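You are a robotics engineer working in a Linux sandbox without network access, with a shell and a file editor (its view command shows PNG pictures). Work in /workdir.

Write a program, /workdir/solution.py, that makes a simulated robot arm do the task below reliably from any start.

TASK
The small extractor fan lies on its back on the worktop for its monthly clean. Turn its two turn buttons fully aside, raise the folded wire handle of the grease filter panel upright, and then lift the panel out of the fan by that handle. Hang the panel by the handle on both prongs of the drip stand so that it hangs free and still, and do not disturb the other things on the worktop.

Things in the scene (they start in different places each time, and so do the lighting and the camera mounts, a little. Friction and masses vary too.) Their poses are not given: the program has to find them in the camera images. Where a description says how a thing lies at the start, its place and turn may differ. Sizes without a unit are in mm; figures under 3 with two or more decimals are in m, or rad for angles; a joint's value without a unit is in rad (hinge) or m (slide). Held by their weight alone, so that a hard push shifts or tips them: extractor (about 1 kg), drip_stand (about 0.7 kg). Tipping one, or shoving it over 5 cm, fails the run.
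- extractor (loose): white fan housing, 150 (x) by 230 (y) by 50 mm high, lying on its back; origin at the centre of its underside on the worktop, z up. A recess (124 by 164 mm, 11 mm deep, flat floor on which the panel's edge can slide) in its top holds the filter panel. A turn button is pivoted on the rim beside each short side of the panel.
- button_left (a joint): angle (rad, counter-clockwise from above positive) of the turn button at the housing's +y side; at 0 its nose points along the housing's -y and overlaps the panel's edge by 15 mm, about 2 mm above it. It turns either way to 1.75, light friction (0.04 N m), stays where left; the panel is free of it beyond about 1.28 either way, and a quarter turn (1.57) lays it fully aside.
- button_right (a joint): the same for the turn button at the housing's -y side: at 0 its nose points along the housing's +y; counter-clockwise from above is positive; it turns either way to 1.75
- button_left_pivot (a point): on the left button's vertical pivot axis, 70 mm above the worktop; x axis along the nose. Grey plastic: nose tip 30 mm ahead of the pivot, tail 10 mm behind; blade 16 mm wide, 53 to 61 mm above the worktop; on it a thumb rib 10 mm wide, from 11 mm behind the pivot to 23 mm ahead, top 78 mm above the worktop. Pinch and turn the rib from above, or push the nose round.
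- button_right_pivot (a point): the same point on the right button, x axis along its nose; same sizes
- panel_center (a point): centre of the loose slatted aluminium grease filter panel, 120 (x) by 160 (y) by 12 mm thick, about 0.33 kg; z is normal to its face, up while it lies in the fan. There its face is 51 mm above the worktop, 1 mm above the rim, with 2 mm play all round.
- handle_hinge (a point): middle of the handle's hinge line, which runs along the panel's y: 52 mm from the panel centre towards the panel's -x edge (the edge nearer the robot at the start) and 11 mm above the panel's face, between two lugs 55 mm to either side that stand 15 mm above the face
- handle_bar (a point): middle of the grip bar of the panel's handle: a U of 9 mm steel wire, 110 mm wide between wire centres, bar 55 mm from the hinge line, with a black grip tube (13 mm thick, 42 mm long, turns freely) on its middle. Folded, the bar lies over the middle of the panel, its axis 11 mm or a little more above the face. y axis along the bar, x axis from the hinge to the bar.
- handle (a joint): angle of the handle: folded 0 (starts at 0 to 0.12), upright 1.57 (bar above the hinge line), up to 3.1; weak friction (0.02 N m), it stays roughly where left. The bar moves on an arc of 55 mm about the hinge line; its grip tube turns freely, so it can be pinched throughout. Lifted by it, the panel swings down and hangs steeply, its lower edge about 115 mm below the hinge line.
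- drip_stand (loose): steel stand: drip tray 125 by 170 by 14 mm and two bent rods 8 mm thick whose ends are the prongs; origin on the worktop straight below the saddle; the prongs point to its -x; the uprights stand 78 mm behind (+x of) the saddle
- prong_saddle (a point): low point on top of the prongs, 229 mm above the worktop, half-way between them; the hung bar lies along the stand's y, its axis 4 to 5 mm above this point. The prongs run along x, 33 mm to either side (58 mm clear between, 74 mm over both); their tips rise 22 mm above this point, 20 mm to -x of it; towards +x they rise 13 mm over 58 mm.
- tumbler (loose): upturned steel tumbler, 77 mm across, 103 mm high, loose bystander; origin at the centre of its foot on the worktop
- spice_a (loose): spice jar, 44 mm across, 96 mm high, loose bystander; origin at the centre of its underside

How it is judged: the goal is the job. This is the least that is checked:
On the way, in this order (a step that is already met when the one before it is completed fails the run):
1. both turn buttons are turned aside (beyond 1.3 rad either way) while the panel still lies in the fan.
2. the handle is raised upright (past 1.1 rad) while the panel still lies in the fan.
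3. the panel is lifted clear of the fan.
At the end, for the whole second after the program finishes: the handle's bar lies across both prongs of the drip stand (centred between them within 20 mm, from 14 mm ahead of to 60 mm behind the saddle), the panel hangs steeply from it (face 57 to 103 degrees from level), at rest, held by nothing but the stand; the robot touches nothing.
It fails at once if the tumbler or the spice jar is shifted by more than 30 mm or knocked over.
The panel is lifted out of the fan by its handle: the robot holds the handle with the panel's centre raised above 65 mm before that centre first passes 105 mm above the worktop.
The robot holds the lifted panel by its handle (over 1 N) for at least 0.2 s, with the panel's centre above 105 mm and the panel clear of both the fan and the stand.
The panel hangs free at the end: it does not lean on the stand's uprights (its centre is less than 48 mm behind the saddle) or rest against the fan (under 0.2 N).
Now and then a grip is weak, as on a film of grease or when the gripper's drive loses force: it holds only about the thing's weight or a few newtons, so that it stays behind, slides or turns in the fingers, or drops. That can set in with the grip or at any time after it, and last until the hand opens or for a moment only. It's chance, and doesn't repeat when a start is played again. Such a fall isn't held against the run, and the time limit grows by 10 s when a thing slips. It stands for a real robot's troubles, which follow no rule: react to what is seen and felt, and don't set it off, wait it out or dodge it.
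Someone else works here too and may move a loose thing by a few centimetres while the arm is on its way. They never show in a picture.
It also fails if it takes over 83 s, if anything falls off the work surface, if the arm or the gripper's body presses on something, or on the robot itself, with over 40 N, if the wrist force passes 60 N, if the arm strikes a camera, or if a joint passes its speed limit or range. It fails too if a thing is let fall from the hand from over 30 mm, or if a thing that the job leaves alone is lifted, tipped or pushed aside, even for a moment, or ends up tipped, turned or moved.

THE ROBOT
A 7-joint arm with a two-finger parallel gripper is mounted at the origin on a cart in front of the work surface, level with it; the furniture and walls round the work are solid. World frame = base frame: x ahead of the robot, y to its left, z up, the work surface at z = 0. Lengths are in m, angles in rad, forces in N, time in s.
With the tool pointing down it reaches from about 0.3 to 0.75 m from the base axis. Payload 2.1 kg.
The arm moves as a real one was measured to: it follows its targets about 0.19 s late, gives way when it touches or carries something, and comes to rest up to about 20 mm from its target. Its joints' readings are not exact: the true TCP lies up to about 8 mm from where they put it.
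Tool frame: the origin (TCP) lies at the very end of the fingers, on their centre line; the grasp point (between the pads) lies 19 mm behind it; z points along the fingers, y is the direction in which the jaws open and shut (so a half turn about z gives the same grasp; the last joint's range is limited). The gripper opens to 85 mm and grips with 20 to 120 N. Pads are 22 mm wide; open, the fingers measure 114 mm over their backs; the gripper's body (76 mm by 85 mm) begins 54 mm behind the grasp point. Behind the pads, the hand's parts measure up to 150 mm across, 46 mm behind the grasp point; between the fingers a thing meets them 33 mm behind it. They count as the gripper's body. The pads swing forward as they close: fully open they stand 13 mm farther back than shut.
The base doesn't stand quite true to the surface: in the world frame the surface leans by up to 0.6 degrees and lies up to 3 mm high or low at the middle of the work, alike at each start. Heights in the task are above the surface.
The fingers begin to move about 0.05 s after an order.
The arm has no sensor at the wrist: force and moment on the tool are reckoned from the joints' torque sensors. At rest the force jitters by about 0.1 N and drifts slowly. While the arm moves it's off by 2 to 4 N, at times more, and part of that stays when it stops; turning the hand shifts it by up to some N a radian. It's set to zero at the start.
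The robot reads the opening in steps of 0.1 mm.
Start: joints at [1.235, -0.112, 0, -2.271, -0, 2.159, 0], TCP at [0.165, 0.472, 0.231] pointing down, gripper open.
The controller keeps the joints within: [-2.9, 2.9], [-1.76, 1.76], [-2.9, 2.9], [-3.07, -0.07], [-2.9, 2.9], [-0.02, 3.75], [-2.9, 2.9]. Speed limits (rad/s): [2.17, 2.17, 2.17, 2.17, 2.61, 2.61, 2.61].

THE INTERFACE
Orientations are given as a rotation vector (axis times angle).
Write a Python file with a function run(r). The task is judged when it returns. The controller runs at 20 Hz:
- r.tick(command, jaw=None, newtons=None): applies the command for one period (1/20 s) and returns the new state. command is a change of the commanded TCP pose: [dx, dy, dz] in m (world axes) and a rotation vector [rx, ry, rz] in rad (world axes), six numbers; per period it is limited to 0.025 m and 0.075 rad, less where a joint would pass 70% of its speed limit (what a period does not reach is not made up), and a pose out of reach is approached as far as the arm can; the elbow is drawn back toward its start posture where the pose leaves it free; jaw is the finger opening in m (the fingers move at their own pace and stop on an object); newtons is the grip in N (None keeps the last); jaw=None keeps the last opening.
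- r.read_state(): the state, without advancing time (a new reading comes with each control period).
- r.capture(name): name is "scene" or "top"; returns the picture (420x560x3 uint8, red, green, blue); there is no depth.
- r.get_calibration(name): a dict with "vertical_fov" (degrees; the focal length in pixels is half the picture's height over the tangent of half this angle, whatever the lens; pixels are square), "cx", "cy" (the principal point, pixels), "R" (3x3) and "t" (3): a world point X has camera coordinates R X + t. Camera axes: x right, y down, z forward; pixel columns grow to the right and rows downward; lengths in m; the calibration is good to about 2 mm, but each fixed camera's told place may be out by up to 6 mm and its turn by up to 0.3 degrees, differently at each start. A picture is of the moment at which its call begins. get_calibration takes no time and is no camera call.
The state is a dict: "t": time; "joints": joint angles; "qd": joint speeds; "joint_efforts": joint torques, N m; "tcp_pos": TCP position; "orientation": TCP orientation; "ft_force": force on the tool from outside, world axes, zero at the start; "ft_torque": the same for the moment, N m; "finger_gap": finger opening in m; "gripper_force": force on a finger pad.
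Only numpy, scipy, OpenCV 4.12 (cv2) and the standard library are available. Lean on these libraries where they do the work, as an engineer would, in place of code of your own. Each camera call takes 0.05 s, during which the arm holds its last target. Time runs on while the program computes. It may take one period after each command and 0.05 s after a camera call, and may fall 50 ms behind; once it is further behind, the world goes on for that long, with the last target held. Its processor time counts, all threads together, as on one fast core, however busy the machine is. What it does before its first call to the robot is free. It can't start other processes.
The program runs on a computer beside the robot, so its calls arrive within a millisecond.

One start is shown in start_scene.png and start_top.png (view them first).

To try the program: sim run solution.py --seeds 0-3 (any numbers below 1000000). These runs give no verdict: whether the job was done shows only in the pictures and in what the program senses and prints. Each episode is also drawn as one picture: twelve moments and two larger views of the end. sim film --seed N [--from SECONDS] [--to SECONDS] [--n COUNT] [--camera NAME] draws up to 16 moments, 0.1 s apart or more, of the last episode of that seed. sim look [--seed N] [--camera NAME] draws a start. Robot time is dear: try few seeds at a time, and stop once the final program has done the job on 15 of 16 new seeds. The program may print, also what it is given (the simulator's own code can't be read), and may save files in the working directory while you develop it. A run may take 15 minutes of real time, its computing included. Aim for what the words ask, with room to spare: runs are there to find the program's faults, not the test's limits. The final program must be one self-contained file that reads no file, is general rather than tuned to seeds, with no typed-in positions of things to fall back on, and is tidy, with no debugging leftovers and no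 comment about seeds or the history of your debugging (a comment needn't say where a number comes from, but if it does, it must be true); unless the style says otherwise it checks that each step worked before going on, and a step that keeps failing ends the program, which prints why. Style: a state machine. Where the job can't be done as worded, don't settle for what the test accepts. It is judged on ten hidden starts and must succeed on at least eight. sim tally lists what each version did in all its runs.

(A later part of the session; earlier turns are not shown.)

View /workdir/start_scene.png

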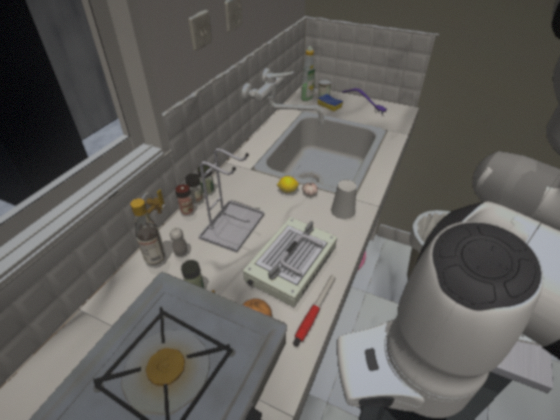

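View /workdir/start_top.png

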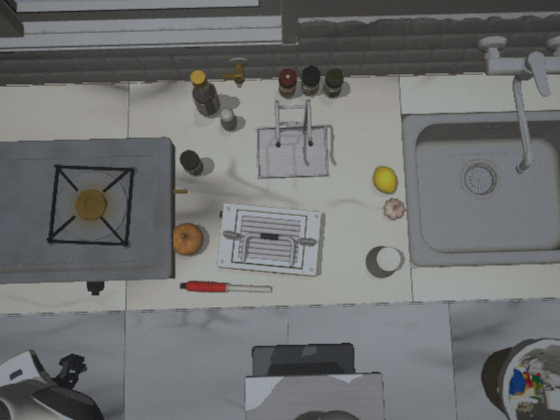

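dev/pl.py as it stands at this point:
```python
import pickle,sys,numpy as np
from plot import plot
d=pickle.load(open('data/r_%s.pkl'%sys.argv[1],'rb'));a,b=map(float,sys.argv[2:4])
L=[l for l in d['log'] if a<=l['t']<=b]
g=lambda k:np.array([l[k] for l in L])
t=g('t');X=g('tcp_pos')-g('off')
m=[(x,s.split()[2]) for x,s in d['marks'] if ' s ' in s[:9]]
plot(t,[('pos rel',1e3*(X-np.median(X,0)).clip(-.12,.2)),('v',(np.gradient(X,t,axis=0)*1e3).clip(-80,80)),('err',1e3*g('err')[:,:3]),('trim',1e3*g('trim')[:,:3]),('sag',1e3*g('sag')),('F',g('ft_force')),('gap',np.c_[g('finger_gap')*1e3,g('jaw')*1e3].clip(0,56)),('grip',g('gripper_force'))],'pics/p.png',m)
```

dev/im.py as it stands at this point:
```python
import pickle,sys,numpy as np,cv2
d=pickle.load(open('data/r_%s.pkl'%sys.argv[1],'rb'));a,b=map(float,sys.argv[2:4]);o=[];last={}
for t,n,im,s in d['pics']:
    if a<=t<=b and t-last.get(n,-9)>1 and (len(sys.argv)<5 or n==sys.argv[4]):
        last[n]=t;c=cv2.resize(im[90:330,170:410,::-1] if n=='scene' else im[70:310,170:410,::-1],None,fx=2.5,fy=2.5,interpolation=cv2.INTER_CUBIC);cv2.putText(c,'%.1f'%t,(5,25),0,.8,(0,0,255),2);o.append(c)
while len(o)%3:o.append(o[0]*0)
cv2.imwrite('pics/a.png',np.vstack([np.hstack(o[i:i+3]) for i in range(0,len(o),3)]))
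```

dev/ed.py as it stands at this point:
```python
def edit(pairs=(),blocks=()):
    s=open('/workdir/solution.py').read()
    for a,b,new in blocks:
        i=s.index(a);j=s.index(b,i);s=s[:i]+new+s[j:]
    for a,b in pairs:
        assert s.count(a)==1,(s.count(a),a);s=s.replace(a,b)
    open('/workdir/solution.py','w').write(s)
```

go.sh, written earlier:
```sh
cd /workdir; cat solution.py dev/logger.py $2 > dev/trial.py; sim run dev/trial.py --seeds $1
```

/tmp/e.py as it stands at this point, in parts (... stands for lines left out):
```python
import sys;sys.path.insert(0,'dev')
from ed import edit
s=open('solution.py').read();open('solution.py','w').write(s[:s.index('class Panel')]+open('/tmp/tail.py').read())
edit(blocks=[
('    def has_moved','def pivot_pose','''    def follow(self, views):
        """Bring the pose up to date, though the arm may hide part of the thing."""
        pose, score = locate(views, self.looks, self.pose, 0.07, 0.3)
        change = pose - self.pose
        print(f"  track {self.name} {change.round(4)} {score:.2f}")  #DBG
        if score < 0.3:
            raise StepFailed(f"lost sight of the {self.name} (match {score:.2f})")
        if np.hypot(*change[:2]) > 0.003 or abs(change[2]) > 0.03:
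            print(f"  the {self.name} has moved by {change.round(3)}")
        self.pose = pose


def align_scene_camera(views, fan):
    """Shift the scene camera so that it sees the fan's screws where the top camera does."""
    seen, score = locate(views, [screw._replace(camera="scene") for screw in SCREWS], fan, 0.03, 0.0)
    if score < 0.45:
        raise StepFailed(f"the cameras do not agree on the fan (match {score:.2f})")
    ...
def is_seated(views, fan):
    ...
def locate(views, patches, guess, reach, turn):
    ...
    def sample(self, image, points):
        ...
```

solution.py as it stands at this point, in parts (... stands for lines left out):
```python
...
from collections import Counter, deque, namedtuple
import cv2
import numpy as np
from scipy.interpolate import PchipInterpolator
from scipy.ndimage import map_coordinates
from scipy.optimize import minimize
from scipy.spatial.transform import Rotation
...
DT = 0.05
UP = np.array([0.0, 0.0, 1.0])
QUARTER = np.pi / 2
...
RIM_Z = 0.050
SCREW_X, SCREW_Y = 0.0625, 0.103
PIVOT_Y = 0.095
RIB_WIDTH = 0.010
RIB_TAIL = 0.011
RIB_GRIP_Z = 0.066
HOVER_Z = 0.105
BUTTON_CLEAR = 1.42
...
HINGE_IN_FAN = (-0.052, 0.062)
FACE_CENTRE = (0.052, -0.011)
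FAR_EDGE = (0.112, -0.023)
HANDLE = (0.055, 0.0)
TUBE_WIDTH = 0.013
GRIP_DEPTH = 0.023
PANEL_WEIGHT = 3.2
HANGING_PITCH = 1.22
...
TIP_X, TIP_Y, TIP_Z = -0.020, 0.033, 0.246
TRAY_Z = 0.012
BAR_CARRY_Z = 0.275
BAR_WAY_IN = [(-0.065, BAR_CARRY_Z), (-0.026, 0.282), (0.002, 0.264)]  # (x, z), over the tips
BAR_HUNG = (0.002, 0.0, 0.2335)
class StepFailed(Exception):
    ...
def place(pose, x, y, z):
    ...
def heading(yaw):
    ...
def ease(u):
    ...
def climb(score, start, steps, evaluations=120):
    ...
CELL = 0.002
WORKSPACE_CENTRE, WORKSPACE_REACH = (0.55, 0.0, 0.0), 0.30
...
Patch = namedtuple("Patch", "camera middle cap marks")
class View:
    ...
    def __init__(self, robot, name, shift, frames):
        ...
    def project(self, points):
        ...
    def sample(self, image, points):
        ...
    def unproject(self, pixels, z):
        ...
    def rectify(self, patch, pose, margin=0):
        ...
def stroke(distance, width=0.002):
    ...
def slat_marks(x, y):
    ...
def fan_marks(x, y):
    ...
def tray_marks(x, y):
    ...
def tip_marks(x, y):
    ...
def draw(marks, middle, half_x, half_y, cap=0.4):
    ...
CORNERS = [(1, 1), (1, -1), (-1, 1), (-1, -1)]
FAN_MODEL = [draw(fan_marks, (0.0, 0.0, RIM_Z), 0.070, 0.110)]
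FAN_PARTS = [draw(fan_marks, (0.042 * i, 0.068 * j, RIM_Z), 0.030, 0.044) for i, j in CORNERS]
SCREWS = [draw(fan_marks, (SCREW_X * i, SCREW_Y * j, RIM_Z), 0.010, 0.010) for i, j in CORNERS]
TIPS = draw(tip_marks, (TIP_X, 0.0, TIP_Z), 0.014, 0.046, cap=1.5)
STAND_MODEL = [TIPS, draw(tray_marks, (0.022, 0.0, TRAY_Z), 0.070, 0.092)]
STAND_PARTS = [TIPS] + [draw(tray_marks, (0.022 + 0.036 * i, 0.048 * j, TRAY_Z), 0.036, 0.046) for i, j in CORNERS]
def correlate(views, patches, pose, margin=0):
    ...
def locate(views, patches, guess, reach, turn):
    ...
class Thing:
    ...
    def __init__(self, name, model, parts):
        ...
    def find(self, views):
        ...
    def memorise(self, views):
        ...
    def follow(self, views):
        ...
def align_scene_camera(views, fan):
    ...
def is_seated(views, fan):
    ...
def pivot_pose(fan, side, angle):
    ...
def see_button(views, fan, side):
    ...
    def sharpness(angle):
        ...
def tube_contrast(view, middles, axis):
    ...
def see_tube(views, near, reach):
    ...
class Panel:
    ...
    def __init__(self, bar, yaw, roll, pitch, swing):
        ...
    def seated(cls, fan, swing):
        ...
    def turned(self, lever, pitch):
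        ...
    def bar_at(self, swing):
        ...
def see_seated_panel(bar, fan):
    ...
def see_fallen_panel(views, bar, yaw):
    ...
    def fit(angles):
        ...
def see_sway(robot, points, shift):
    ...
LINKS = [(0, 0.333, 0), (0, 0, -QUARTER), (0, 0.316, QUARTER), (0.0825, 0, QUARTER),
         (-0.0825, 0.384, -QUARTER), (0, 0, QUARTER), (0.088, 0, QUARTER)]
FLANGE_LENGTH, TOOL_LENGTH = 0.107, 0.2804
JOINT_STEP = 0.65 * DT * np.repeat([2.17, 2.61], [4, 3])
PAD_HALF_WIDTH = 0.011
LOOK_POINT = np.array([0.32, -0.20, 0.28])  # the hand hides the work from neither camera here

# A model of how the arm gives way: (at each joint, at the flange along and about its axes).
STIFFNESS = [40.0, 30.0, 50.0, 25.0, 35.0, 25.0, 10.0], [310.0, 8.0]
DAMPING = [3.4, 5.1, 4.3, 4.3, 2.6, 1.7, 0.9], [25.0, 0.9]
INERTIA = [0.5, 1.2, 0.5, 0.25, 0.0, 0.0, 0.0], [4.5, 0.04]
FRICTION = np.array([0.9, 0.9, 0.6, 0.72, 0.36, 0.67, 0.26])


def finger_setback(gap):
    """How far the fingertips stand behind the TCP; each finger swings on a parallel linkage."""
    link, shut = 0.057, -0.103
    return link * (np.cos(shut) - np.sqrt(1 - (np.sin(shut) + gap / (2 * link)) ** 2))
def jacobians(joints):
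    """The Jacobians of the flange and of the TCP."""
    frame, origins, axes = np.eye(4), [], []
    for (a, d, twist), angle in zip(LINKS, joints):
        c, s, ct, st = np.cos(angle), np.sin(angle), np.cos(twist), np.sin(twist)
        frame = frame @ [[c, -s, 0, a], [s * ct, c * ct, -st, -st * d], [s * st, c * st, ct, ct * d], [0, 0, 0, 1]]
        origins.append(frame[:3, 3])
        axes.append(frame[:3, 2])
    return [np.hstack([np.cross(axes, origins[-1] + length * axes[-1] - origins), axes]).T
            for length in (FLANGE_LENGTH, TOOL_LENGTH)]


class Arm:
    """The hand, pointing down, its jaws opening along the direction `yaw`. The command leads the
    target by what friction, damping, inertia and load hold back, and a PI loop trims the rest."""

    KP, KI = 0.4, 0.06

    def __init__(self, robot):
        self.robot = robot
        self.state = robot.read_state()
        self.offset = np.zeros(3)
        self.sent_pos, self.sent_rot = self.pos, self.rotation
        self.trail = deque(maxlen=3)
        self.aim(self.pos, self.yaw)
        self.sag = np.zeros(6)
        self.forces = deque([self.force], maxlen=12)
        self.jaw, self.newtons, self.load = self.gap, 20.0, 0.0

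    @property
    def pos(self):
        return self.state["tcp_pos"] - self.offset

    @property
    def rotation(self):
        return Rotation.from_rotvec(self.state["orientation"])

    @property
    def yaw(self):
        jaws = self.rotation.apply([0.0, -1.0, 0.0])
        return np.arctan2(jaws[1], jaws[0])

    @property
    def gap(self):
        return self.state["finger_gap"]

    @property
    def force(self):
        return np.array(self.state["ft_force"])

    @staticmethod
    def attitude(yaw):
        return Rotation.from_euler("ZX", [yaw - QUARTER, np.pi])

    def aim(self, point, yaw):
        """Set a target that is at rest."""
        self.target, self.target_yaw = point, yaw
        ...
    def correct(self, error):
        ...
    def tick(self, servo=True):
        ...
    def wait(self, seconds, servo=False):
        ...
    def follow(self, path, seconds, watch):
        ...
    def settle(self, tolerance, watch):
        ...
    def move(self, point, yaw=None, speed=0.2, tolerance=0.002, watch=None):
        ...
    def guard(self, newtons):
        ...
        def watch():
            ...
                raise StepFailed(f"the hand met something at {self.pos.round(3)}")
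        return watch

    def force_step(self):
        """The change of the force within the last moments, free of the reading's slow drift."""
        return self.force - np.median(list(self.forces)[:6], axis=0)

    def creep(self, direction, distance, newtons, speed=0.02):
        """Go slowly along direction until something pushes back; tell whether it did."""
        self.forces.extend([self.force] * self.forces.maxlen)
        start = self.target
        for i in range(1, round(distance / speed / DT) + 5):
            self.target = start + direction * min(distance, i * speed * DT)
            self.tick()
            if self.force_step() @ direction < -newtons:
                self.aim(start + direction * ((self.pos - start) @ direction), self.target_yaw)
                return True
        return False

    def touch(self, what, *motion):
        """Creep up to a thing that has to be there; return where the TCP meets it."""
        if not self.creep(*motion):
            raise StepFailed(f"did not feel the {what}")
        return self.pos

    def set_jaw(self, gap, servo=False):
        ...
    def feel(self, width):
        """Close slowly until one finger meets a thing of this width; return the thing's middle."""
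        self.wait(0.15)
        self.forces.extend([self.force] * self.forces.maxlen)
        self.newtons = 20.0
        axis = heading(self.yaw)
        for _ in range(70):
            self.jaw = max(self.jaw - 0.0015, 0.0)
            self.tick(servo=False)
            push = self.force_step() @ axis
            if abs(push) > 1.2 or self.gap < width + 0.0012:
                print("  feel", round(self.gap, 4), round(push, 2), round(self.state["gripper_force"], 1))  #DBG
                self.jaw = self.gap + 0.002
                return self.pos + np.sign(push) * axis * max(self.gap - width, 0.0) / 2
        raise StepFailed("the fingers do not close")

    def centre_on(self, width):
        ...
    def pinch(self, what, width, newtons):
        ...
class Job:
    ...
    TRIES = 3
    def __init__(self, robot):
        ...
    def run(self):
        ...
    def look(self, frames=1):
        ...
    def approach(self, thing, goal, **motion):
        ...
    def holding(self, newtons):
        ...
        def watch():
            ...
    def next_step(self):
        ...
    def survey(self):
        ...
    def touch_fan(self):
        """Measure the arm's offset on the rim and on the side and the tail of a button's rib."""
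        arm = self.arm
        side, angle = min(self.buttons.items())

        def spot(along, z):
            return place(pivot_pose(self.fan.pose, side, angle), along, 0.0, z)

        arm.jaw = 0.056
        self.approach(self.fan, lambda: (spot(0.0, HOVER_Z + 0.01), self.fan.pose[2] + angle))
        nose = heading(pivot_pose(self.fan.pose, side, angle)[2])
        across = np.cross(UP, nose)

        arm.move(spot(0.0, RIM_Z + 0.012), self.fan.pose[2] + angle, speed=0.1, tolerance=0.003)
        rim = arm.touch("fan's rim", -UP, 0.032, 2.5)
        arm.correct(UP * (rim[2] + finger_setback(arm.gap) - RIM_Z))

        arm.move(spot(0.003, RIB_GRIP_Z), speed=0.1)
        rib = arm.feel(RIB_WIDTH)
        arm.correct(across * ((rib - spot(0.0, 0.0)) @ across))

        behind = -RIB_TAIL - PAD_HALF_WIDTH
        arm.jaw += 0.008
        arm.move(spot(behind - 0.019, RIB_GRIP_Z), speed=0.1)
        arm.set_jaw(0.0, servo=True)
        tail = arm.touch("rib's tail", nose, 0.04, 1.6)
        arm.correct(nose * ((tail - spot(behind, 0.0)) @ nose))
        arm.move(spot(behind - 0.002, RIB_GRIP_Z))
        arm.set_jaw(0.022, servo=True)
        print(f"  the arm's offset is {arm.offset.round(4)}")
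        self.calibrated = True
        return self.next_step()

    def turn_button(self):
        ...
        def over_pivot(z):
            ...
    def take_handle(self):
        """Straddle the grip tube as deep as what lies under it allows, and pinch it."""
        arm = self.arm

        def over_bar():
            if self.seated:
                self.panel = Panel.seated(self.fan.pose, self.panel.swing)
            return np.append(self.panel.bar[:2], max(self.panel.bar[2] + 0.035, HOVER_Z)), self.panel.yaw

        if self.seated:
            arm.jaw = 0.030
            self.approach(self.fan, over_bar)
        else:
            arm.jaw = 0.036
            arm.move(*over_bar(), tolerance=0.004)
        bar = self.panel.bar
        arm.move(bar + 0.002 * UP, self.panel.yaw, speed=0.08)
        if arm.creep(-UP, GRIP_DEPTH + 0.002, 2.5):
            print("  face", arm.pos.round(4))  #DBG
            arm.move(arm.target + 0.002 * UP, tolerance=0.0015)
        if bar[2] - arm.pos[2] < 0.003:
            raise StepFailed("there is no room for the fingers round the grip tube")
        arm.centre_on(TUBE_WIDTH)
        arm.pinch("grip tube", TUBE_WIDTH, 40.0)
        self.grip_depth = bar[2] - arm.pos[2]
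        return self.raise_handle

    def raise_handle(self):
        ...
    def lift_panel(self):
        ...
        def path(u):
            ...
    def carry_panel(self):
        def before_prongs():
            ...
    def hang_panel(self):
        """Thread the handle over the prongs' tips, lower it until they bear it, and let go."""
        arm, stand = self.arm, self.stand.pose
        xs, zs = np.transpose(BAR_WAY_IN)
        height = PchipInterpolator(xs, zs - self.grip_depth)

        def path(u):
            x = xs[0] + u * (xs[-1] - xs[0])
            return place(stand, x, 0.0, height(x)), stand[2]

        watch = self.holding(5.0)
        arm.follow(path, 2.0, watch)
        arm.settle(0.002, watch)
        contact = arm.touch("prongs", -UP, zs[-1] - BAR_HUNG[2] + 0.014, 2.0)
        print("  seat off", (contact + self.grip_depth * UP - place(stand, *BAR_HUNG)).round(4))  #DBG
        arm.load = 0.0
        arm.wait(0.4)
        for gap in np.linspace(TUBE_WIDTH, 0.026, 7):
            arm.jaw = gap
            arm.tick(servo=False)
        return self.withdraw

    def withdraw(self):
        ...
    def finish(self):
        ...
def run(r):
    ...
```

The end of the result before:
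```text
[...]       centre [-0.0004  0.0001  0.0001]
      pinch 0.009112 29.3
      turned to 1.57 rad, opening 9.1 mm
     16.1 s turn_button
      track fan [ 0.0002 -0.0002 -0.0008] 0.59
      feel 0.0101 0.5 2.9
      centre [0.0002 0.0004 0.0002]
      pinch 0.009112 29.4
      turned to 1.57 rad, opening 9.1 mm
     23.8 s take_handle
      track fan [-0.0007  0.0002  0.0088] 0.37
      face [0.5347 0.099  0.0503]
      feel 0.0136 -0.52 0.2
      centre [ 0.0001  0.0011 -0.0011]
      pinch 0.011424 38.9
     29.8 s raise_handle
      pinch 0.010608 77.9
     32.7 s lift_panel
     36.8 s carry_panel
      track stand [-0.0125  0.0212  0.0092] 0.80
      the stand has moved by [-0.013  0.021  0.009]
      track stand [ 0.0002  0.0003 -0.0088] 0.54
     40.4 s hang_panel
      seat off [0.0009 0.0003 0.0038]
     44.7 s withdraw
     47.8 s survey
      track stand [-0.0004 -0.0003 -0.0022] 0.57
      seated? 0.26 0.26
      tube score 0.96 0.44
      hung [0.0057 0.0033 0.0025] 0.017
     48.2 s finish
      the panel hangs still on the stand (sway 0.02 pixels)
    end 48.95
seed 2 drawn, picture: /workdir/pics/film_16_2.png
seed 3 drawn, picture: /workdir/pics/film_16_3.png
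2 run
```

```bash
cd /workdir; python3 dev/pl.py 0.06353 0 26; cp pics/p.png pics/p2.png; python3 dev/pl.py 0.06353 25 50; python3 dev/im.py 0.06353 20 62
```

View /workdir/pics/p2.png

View /workdir/pics/p.png

View /workdir/pics/a.png

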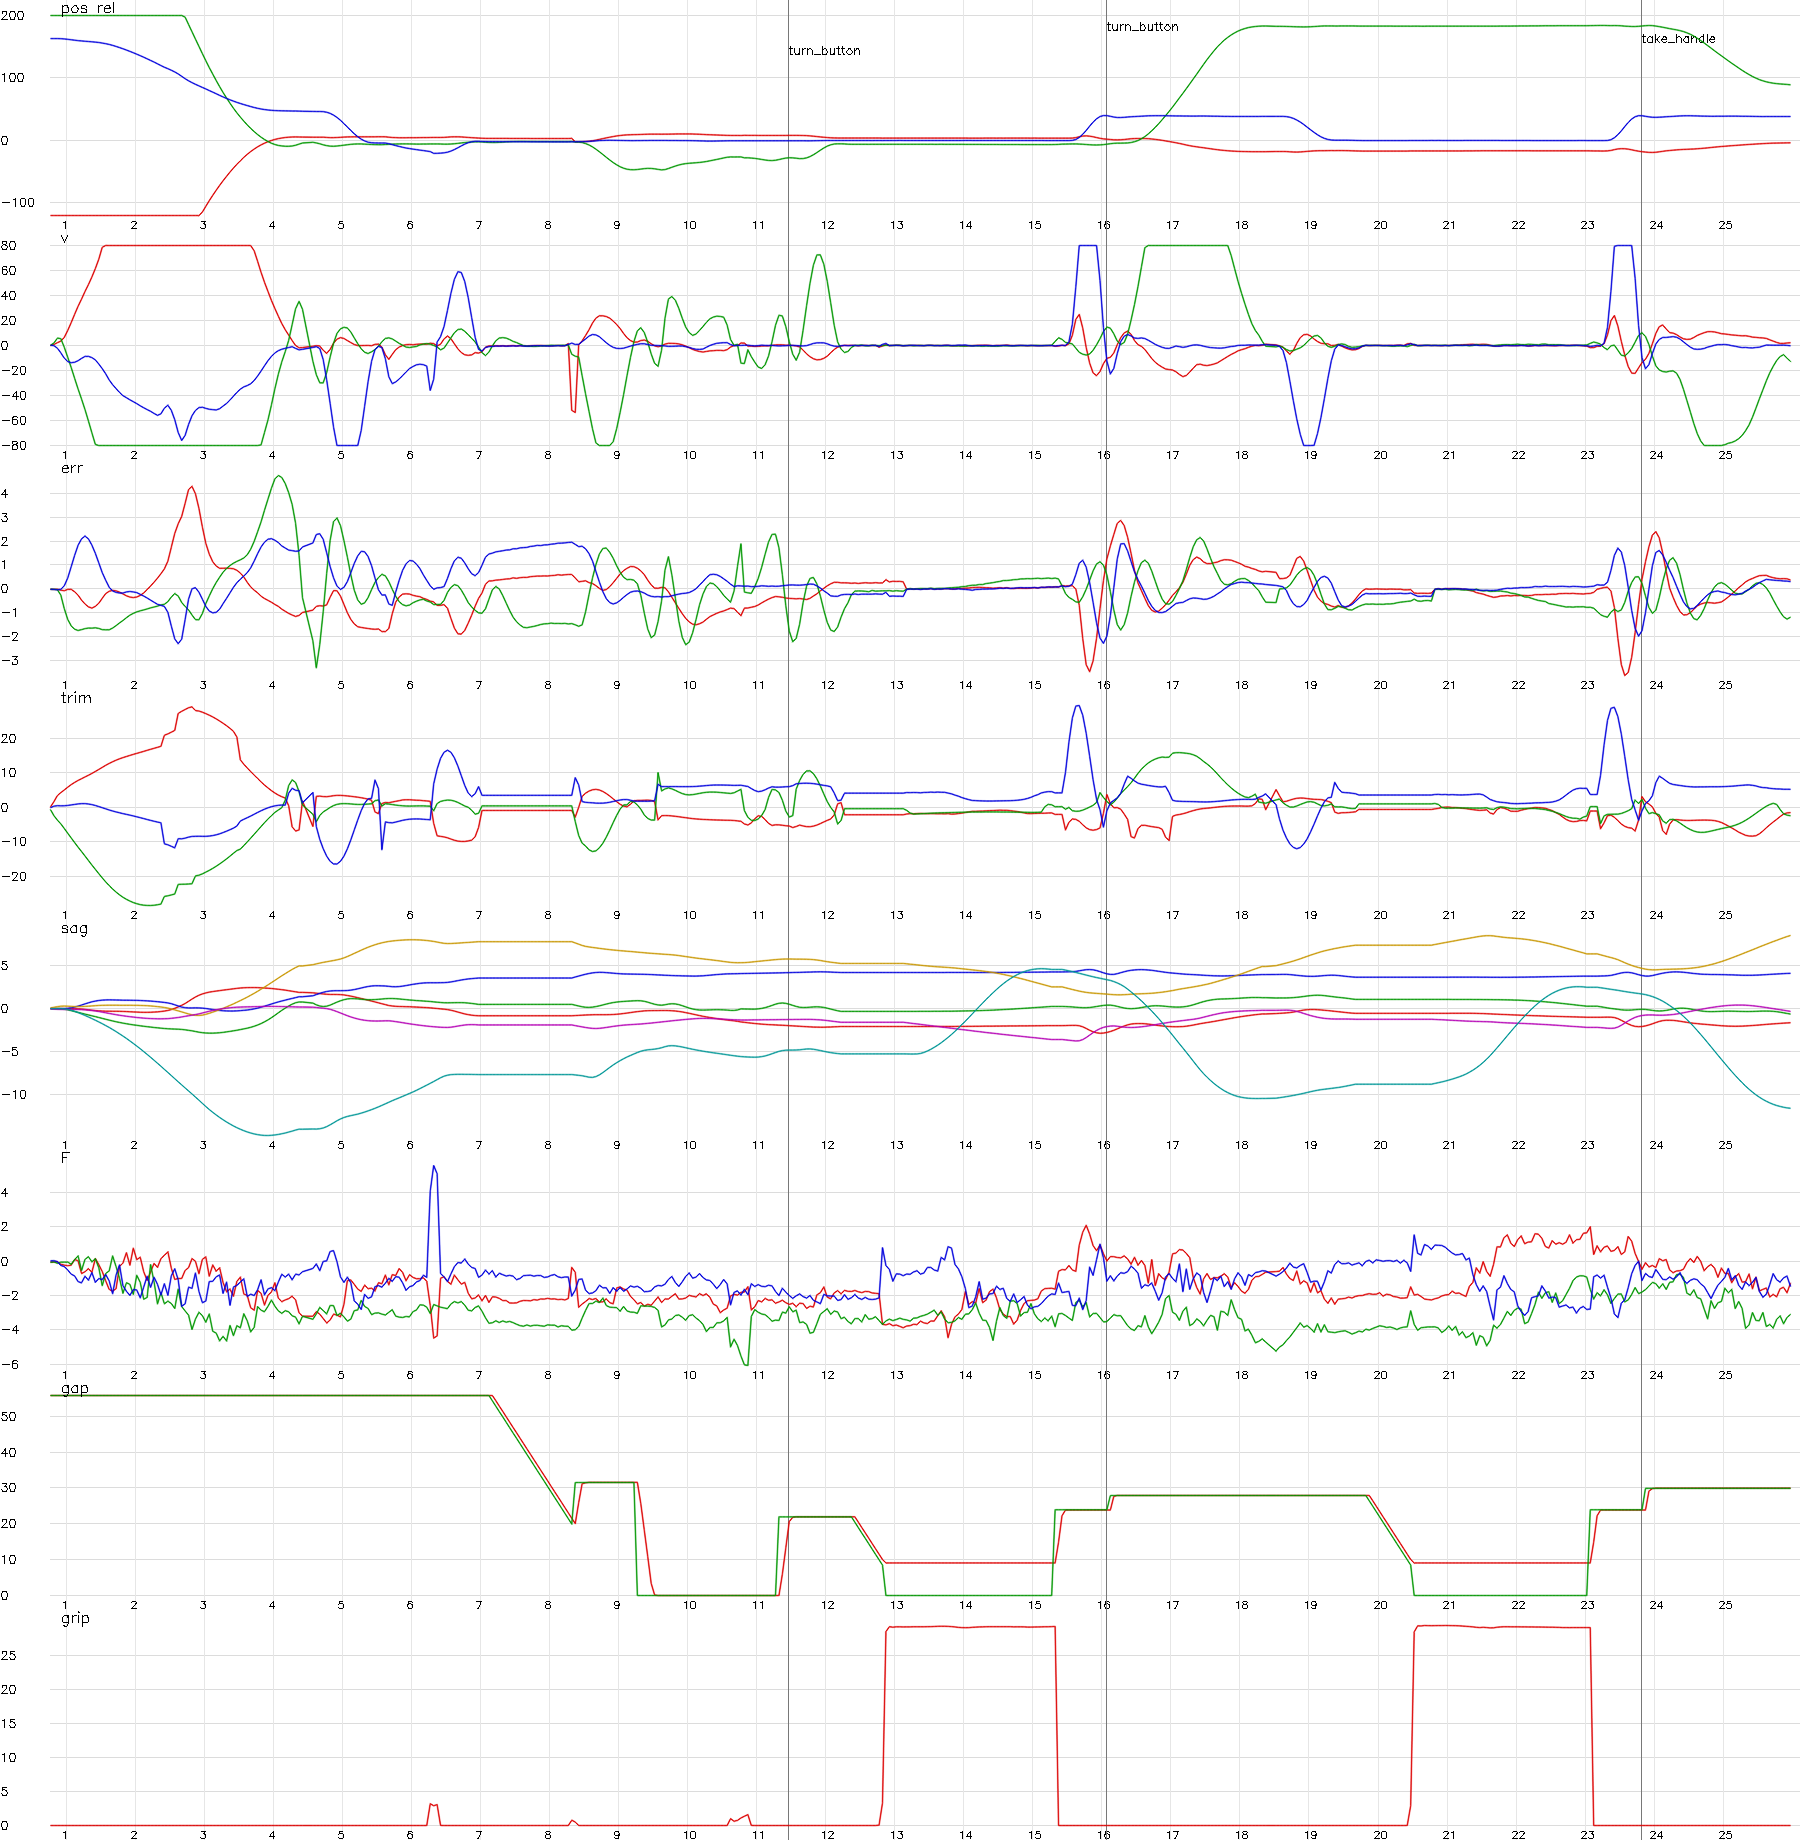

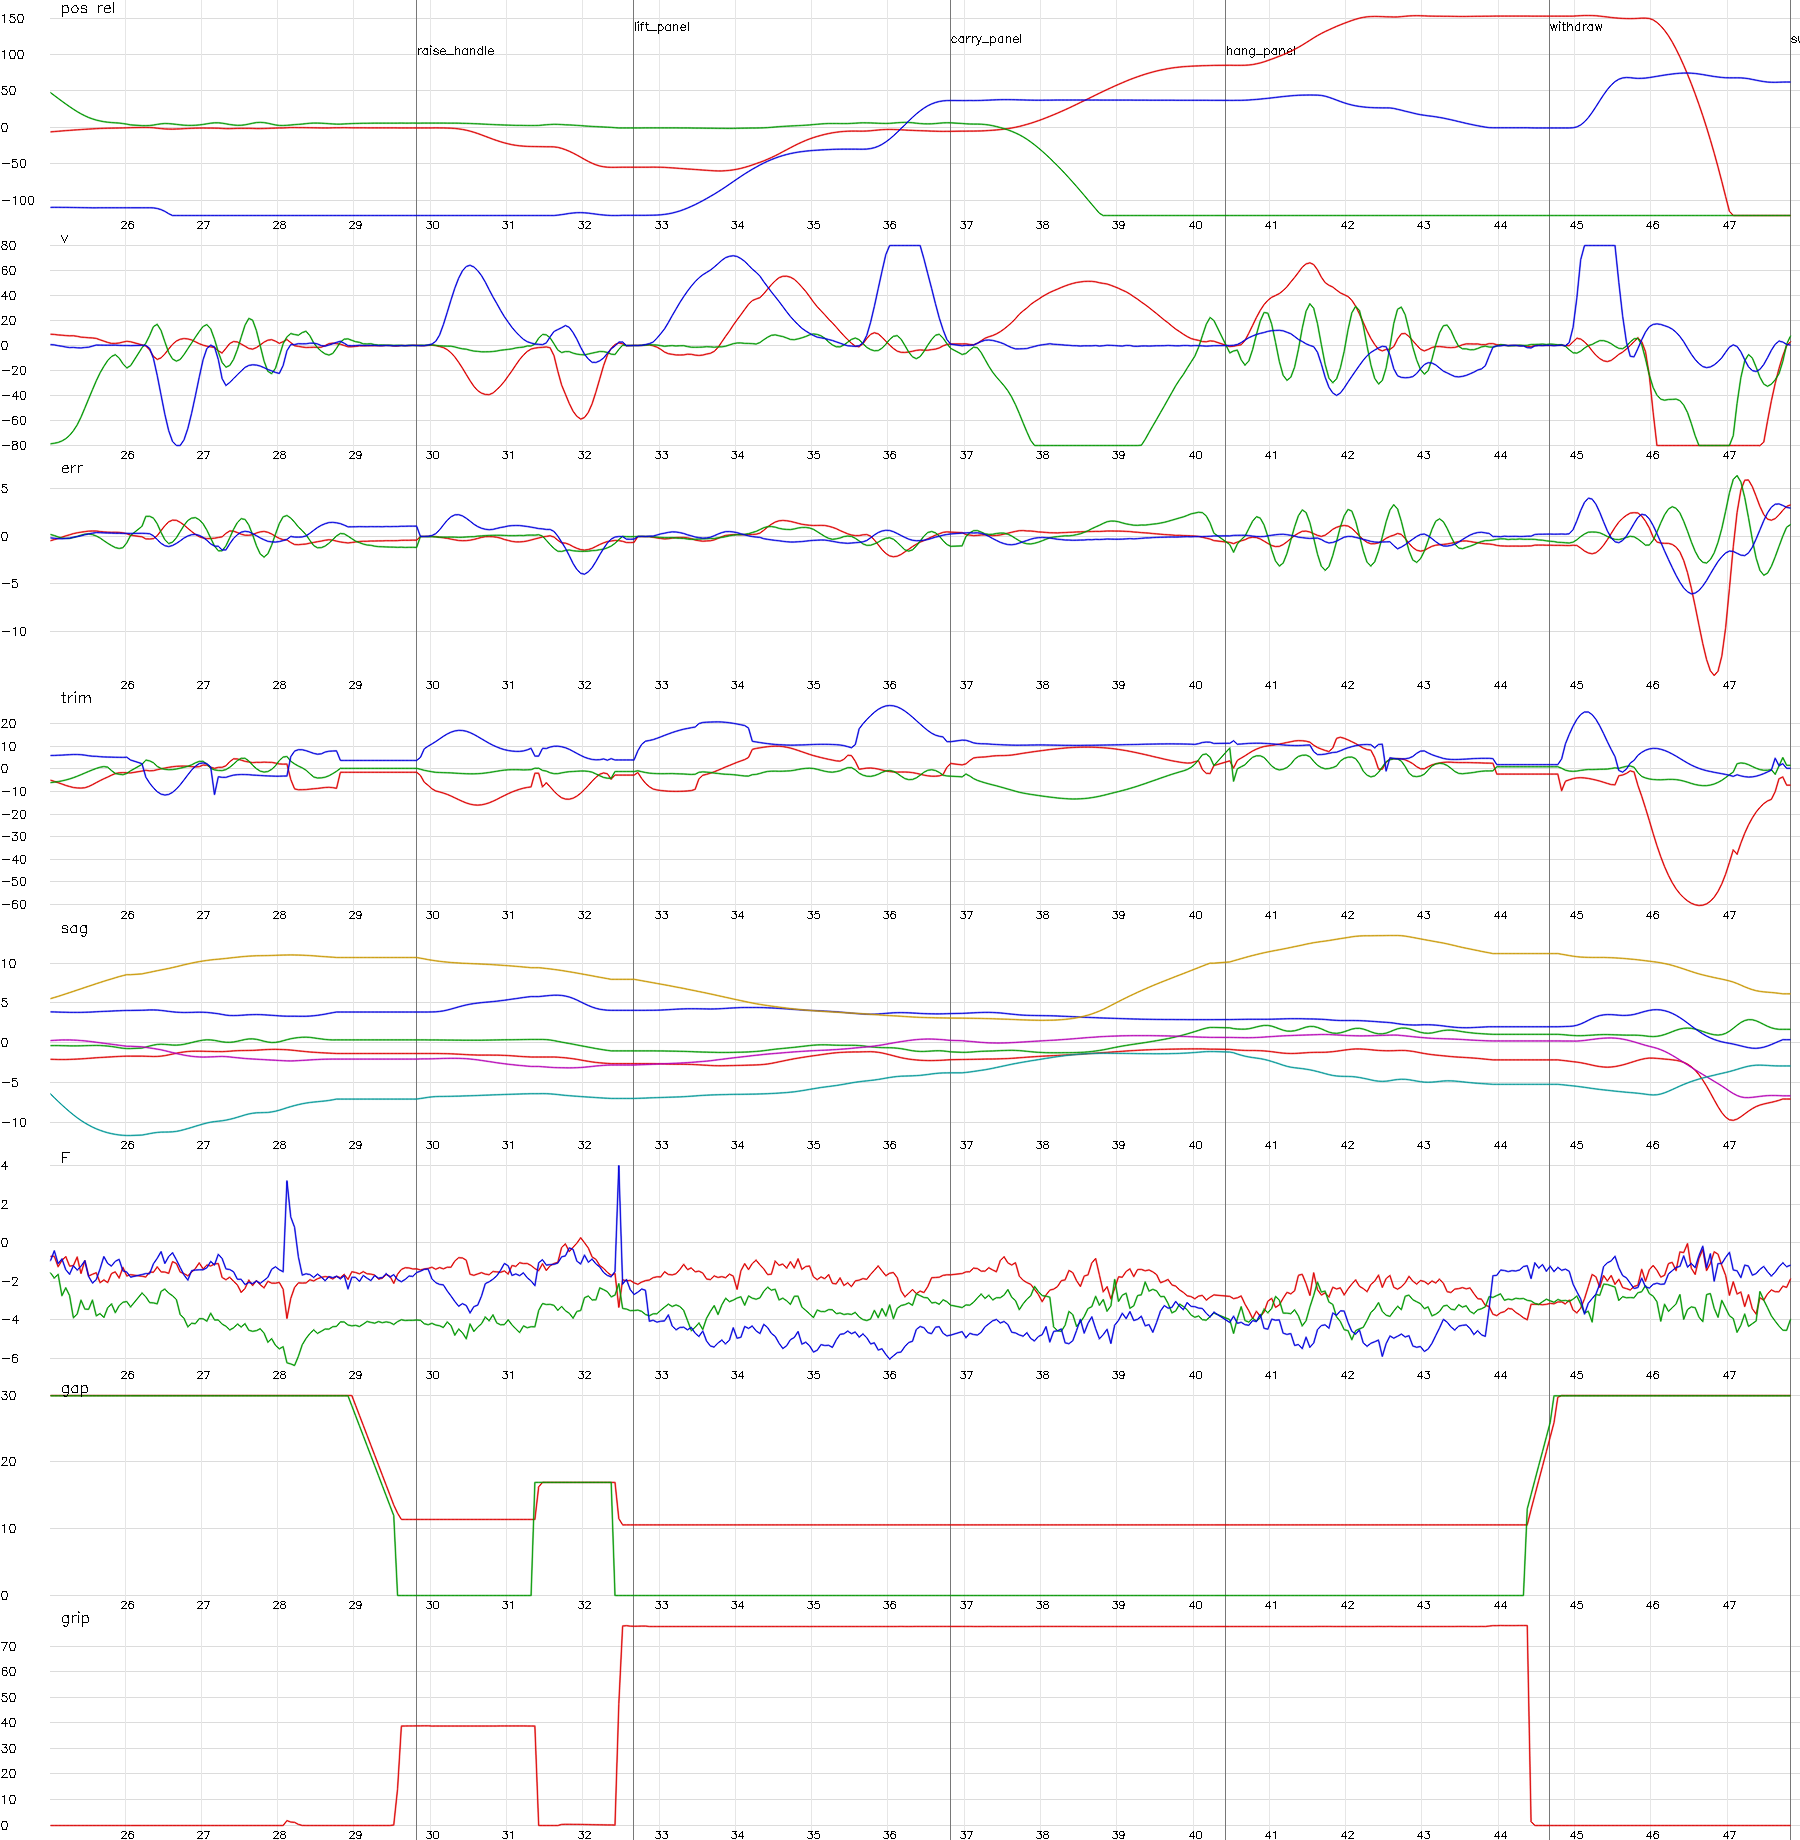

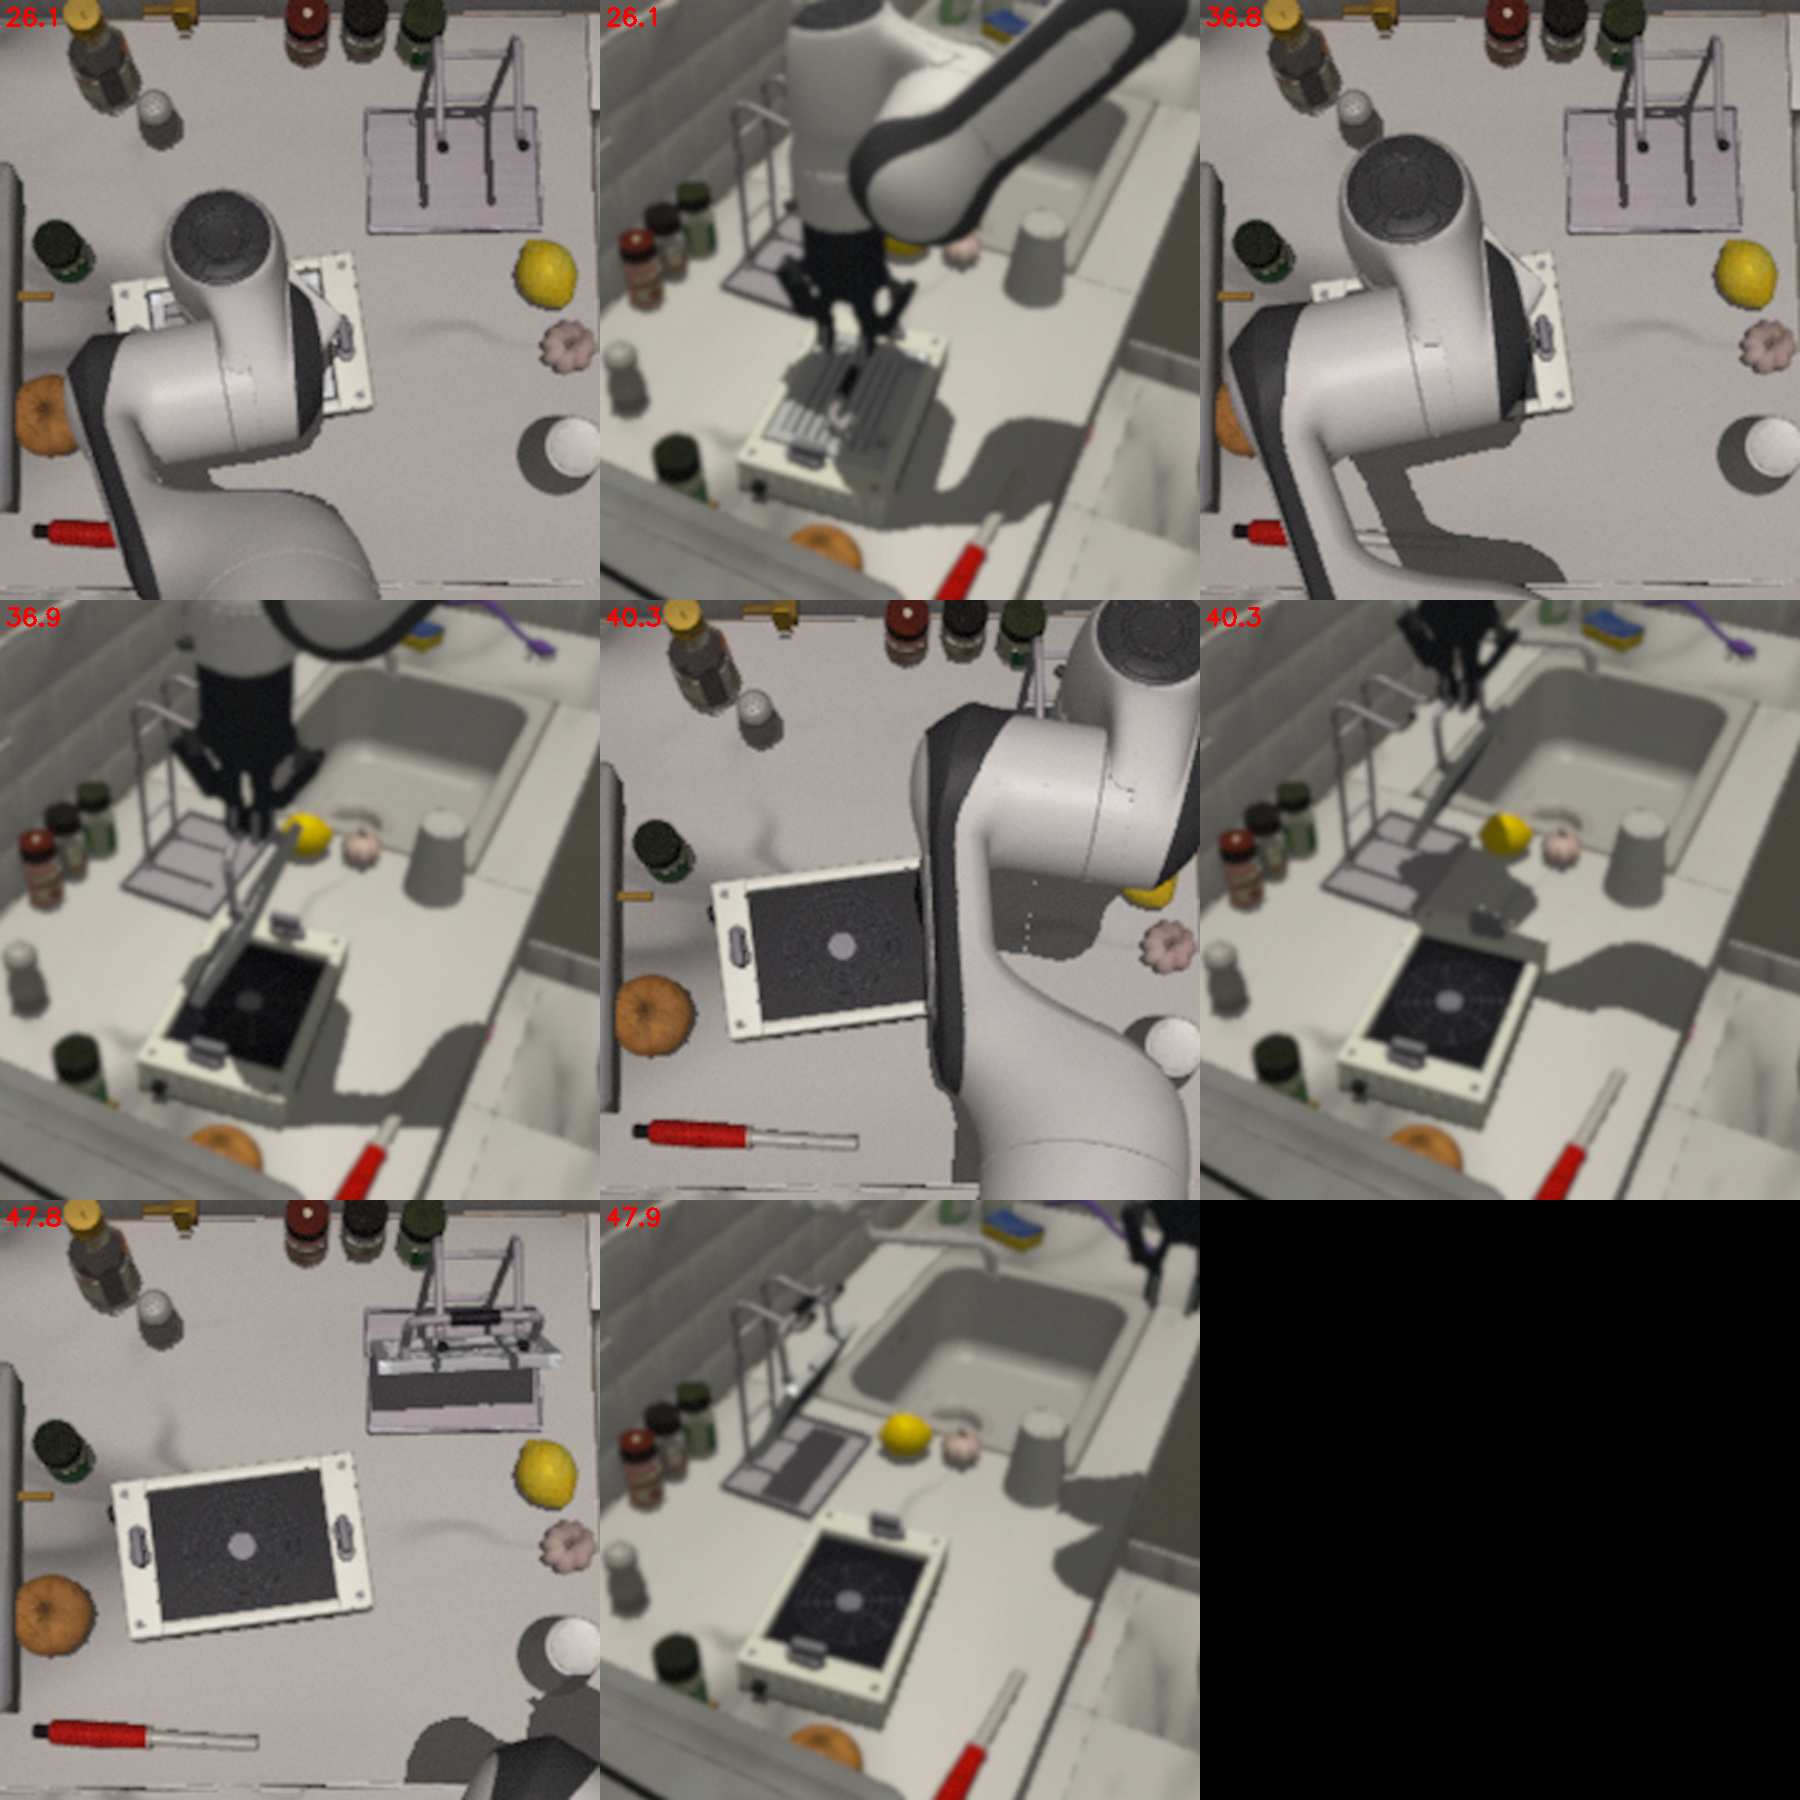

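```bash
cd /workdir; cat > /tmp/e.py <<'E'
import sys;sys.path.insert(0,'dev')
from ed import edit
edit(pairs=[('[0.9, 0.9, 0.6, 0.72, 0.36, 0.67, 0.26]','[0.3, 0.9, 0.25, 0.72, 0.3, 0.67, 0.26]'),
('def creep(self, direction, distance, newtons, speed=0.02):','def creep(self, direction, distance, speed=0.02):'),
('        start = self.target\n        for i in range(1, round','        start, empty = self.target, self.jaw > 0.0 or self.gap < 0.002\n        for i in range(1, round'),
('if self.force_step() @ direction < -newtons:','if self.force_step() @ direction < -4.0 or (empty and self.pad_force > 0.5):'),
('def touch(self, what, *motion):','def touch(self, what, direction, distance):'),('self.creep(*motion)','self.creep(direction, distance)'),
('-UP, 0.032, 2.5)','-UP, 0.032)'),('nose, 0.04, 1.6)','nose, 0.04)'),('GRIP_DEPTH + 0.002, 2.5)','GRIP_DEPTH + 0.002)'),
('if abs(push) > 1.2 or self.gap','if abs(push) > (0.8 if self.pad_force > 0.2 else 3.0) or self.gap'),
('    @staticmethod\n    def attitude','    @property\n    def pad_force(self):\n        return self.state["gripper_force"]\n\n    @staticmethod\n    def attitude'),
('BAR_HUNG[2] + 0.014, 2.0)','BAR_HUNG[2] + 0.014)'),
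('''        if score < 0.3:
            raise StepFailed(f"lost sight of the {self.name} (match {score:.2f})")
        if np.hypot(*change[:2]) > 0.003 or abs(change[2]) > 0.03:
''','''        if np.hypot(*change[:2]) > 0.003 or abs(change[2]) > 0.03:
            if score < 0.3:
                raise StepFailed(f"lost sight of the {self.name} (match {score:.2f})")
'''),
])
E
python3 /tmp/e.py; sh dev/go.sh 4-9 | tee /tmp/o.txt | grep -vE "feel|centre|pinch|turned|s (turn|take|raise|lift|carry|hang|touch)"
```

```text
seed 4: ran (56.05 s, 1.5 s of it while the program computed)
  peaks (forces smoothed over 0.04 s; joint_speed as a share of its limit): {'wrist_N': 7.9, 'joint_speed': 0.67}
  printed:
    tag 0.06434
      0.0 s survey
      stand at [ 0.683 -0.032 -0.005] (match 0.71)
      fan at [0.477 0.006 0.092] (match 0.76)
      buttons [0.   0.04]
      tube score 1.0 0
      track fan [-0.0001 -0.0001 -0.0006] 0.71
      failed: the hand met something at [ 0.486 -0.089  0.046]
      6.4 s withdraw
      9.2 s survey
      stand at [ 0.683 -0.032 -0.004] (match 0.71)
      fan at [0.477 0.006 0.092] (match 0.77)
      buttons [0.   0.04]
      tube score 1.0 0
      track fan [ 0.      0.0001 -0.0005] 0.72
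      the arm's offset is [ 0.0113 -0.0052  0.0027]
      track fan [-0.0003  0.0002  0.0109] 0.57
      track fan [-0.0001 -0.0003  0.0012] 0.51
      face [0.4796 0.0058 0.0498]
      track stand [0. 0. 0.] 0.97
      track stand [0.     0.0002 0.0009] 0.59
      seat off [ 0.0011 -0.0005  0.0038]
     50.3 s withdraw
     53.5 s survey
      track stand [ 0.0002 -0.     -0.006 ] 0.63
      seated? 0.27 0.26
      tube score 0.96 0.47
      hung [ 0.0019 -0.0003  0.0015] -0.015
     54.0 s finish
      the panel hangs still on the stand (sway 0.01 pixels)
    end 54.6583
seed 5: ran (67.57 s, 2.12 s of it while the program computed)
  peaks (forces smoothed over 0.04 s; joint_speed as a share of its limit): {'wrist_N': 6.19, 'joint_speed': 0.63}
  printed:
    tag 0.06381
      0.0 s survey
      stand at [ 0.686  0.013 -0.057] (match 0.73)
      fan at [ 0.535  0.014 -0.098] (match 0.75)
      buttons [-0.21 -0.07]
      tube score 1.1 0
      track fan [-0.     -0.0002  0.002 ] 0.74
      the arm's offset is [ 0.0067 -0.0036  0.0027]
      track fan [-0.0003  0.0003 -0.0044] 0.61
      track fan [-0.0003 -0.0003 -0.0005] 0.45
      face [0.5373 0.0131 0.0502]
      failed: the hand met something at [0.538 0.013 0.05 ]
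     29.4 s withdraw
     32.5 s survey
      stand at [ 0.686  0.013 -0.058] (match 0.73)
      fan at [ 0.535  0.014 -0.097] (match 0.71)
      buttons [1.61 1.58]
      tube score 1.14 0
      track fan [ 0.0002 -0.0003  0.0021] 0.60
      face [0.5387 0.0136 0.0502]
      failed: the hand met something at [0.539 0.014 0.05 ]
     37.8 s withdraw
     40.9 s survey
      stand at [ 0.686  0.013 -0.057] (match 0.73)
      fan at [ 0.535  0.014 -0.097] (match 0.70)
      buttons [1.61 1.58]
      tube score 1.16 0
      track fan [ 0.0002 -0.0003  0.0002] 0.60
      face [0.5391 0.0134 0.0502]
      track stand [-0.0001  0.     -0.0021] 0.81
      track stand [0.0002 0.0001 0.0047] 0.53
      seat off [0.0013 0.0004 0.0034]
     61.7 s withdraw
     65.0 s survey
      track stand [-0.0003 -0.     -0.004 ] 0.76
      seated? 0.34 0.34
      tube score 1.1 0.75
      hung [0.0024 0.0026 0.0025] 0.039
     65.5 s finish
      the panel hangs still on the stand (sway 0.02 pixels)
    end 66.1833
seed 6: ran (49.75 s, 1.05 s of it while the program computed)
  peaks (forces smoothed over 0.04 s; joint_speed as a share of its limit): {'wrist_N': 6.8, 'joint_speed': 0.65}
  printed:
    tag 0.03468
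      0.0 s survey
      stand at [ 0.692 -0.102  0.121] (match 0.69)
      fan at [ 0.537 -0.014  0.04 ] (match 0.77)
      buttons [ 0.   -0.03]
      tube score 0.71 0
      track fan [-0.0001 -0.0001 -0.0007] 0.73
      the arm's offset is [ 0.0026 -0.002   0.0027]
      track fan [ 0.0001  0.0005 -0.0011] 0.62
      track fan [-0.0007  0.0005  0.0052] 0.49
      face [ 0.5394 -0.0134  0.0502]
      track stand [ 0.      0.0001 -0.0008] 0.85
      track stand [0.0001 0.0001 0.0028] 0.68
      seat off [ 0.0012 -0.0003  0.0035]
     44.1 s withdraw
     47.2 s survey
      track stand [ 0.0001 -0.0004 -0.0013] 0.69
      seated? 0.21 0.17
      tube score 0.8 0.49
      hung [0.0025 0.0001 0.0055] 0.083
     47.7 s finish
      the panel hangs still on the stand (sway 0.01 pixels)
    end 48.3583
seed 7: ran (24.15 s, 1.55 s of it while the program computed)
  peaks (forces smoothed over 0.04 s; joint_speed as a share of its limit): {'wrist_N': 6.43, 'joint_speed': 0.34}
  printed:
    tag 0.03874
      0.0 s survey
      stand at [ 0.664 -0.001 -0.061] (match 0.68)
      fan at [ 0.521  0.082 -0.312] (match 0.75)
      buttons [ 0.  -0.1]
      tube score 1.0 0
      track fan [-0.      0.0001 -0.0015] 0.79
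      failed: the hand met something at [ 0.492 -0.008  0.046]
      7.2 s withdraw
     10.1 s survey
      stand at [ 0.664 -0.001 -0.059] (match 0.69)
      fan at [ 0.521  0.082 -0.31 ] (match 0.75)
      buttons [-0.03 -0.1 ]
      tube score 1.0 0
      track fan [ 0.      0.     -0.0003] 0.80
      failed: the hand met something at [ 0.493 -0.008  0.046]
     15.0 s withdraw
     18.0 s survey
      stand at [ 0.664 -0.001 -0.06 ] (match 0.68)
      fan at [ 0.521  0.082 -0.308] (match 0.74)
      buttons [ 0.  -0.1]
      tube score 0.99 0
      track fan [0. 0. 0.] 0.81
    giving up, touch_fan keeps failing: the hand met something at [ 0.493 -0.008  0.046]
    end 22.85
seed 8: ran (23.11 s, 1.21 s of it while the program computed)
  peaks (forces smoothed over 0.04 s; joint_speed as a share of its limit): {'wrist_N': 8.0, 'joint_speed': 0.32}
  printed:
    tag 0.06002
      0.0 s survey
      stand at [ 0.67   0.052 -0.111] (match 0.74)
      fan at [0.48  0.073 0.078] (match 0.78)
      buttons [-0.03  0.14]
      tube score 0.98 0
      track fan [-0.0003  0.0002 -0.004 ] 0.71
      failed: the hand met something at [ 0.487 -0.021  0.046]
      6.5 s withdraw
      9.3 s survey
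      stand at [ 0.67   0.052 -0.112] (match 0.74)
      fan at [0.48  0.073 0.079] (match 0.78)
      buttons [-0.03  0.14]
      tube score 0.98 0
      track fan [-0.0002  0.0002 -0.0022] 0.72
      failed: the hand met something at [ 0.487 -0.02   0.046]
     14.2 s withdraw
     17.1 s survey
      stand at [ 0.67   0.052 -0.112] (match 0.74)
      fan at [0.48  0.073 0.079] (match 0.77)
      buttons [-0.03  0.14]
      tube score 0.97 0
      track fan [-0.0002  0.0002 -0.0021] 0.72
    giving up, touch_fan keeps failing: the hand met something at [ 0.488 -0.02   0.046]
    end 21.8083
seed 9: ran (46.6 s, 1.4 s of it while the program computed)
  peaks (forces smoothed over 0.04 s; joint_speed as a share of its limit): {'wrist_N': 6.55, 'joint_speed': 0.62}; upsets: ['drip_stand was moved 22 mm at 5.4 s']
  printed:
    tag 0.06840
      0.0 s survey
      stand at [ 0.634 -0.012 -0.14 ] (match 0.65)
      fan at [ 0.482 -0.003 -0.216] (match 0.76)
      buttons [ 0.14 -0.21]
      tube score 1.22 0
      track fan [-0.      0.     -0.0006] 0.81
      the arm's offset is [-0.003  -0.0062  0.0026]
      track fan [-0.0001  0.0001  0.0029] 0.65
      track fan [-0.0006  0.0002 -0.0015] 0.48
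      face [ 0.4834 -0.0033  0.0495]
      failed: the hand met something at [ 0.484 -0.003  0.05 ]
     29.0 s withdraw
     31.9 s survey
      stand at [ 0.615 -0.022 -0.136] (match 0.66)
      fan at [ 0.481 -0.003 -0.207] (match 0.71)
      buttons [1.58 1.58]
      tube score 1.23 0
      track fan [-0.0001  0.0001 -0.0025] 0.64
      face [ 0.4842 -0.0031  0.0495]
      failed: the hand met something at [ 0.484 -0.003  0.05 ]
     37.2 s withdraw
     40.1 s survey
      stand at [ 0.615 -0.022 -0.134] (match 0.65)
      fan at [ 0.482 -0.003 -0.206] (match 0.71)
      buttons [1.58 1.58]
      tube score 1.21 0
      track fan [-0.0002  0.0001 -0.0029] 0.64
      face [ 0.4842 -0.0031  0.0495]
    giving up, take_handle keeps failing: the hand met something at [ 0.484 -0.003  0.05 ]
    end 45.25
seed 4 drawn, picture: /workdir/pics/film_22_4.png
seed 5 drawn, picture: /workdir/pics/film_22_5.png
seed 6 drawn, picture: /workdir/pics/film_22_6.png
seed 7 drawn, picture: /workdir/pics/film_22_7.png
seed 8 drawn, picture: /workdir/pics/film_22_8.png
seed 9 drawn, picture: /workdir/pics/film_22_9.png
6 run
```

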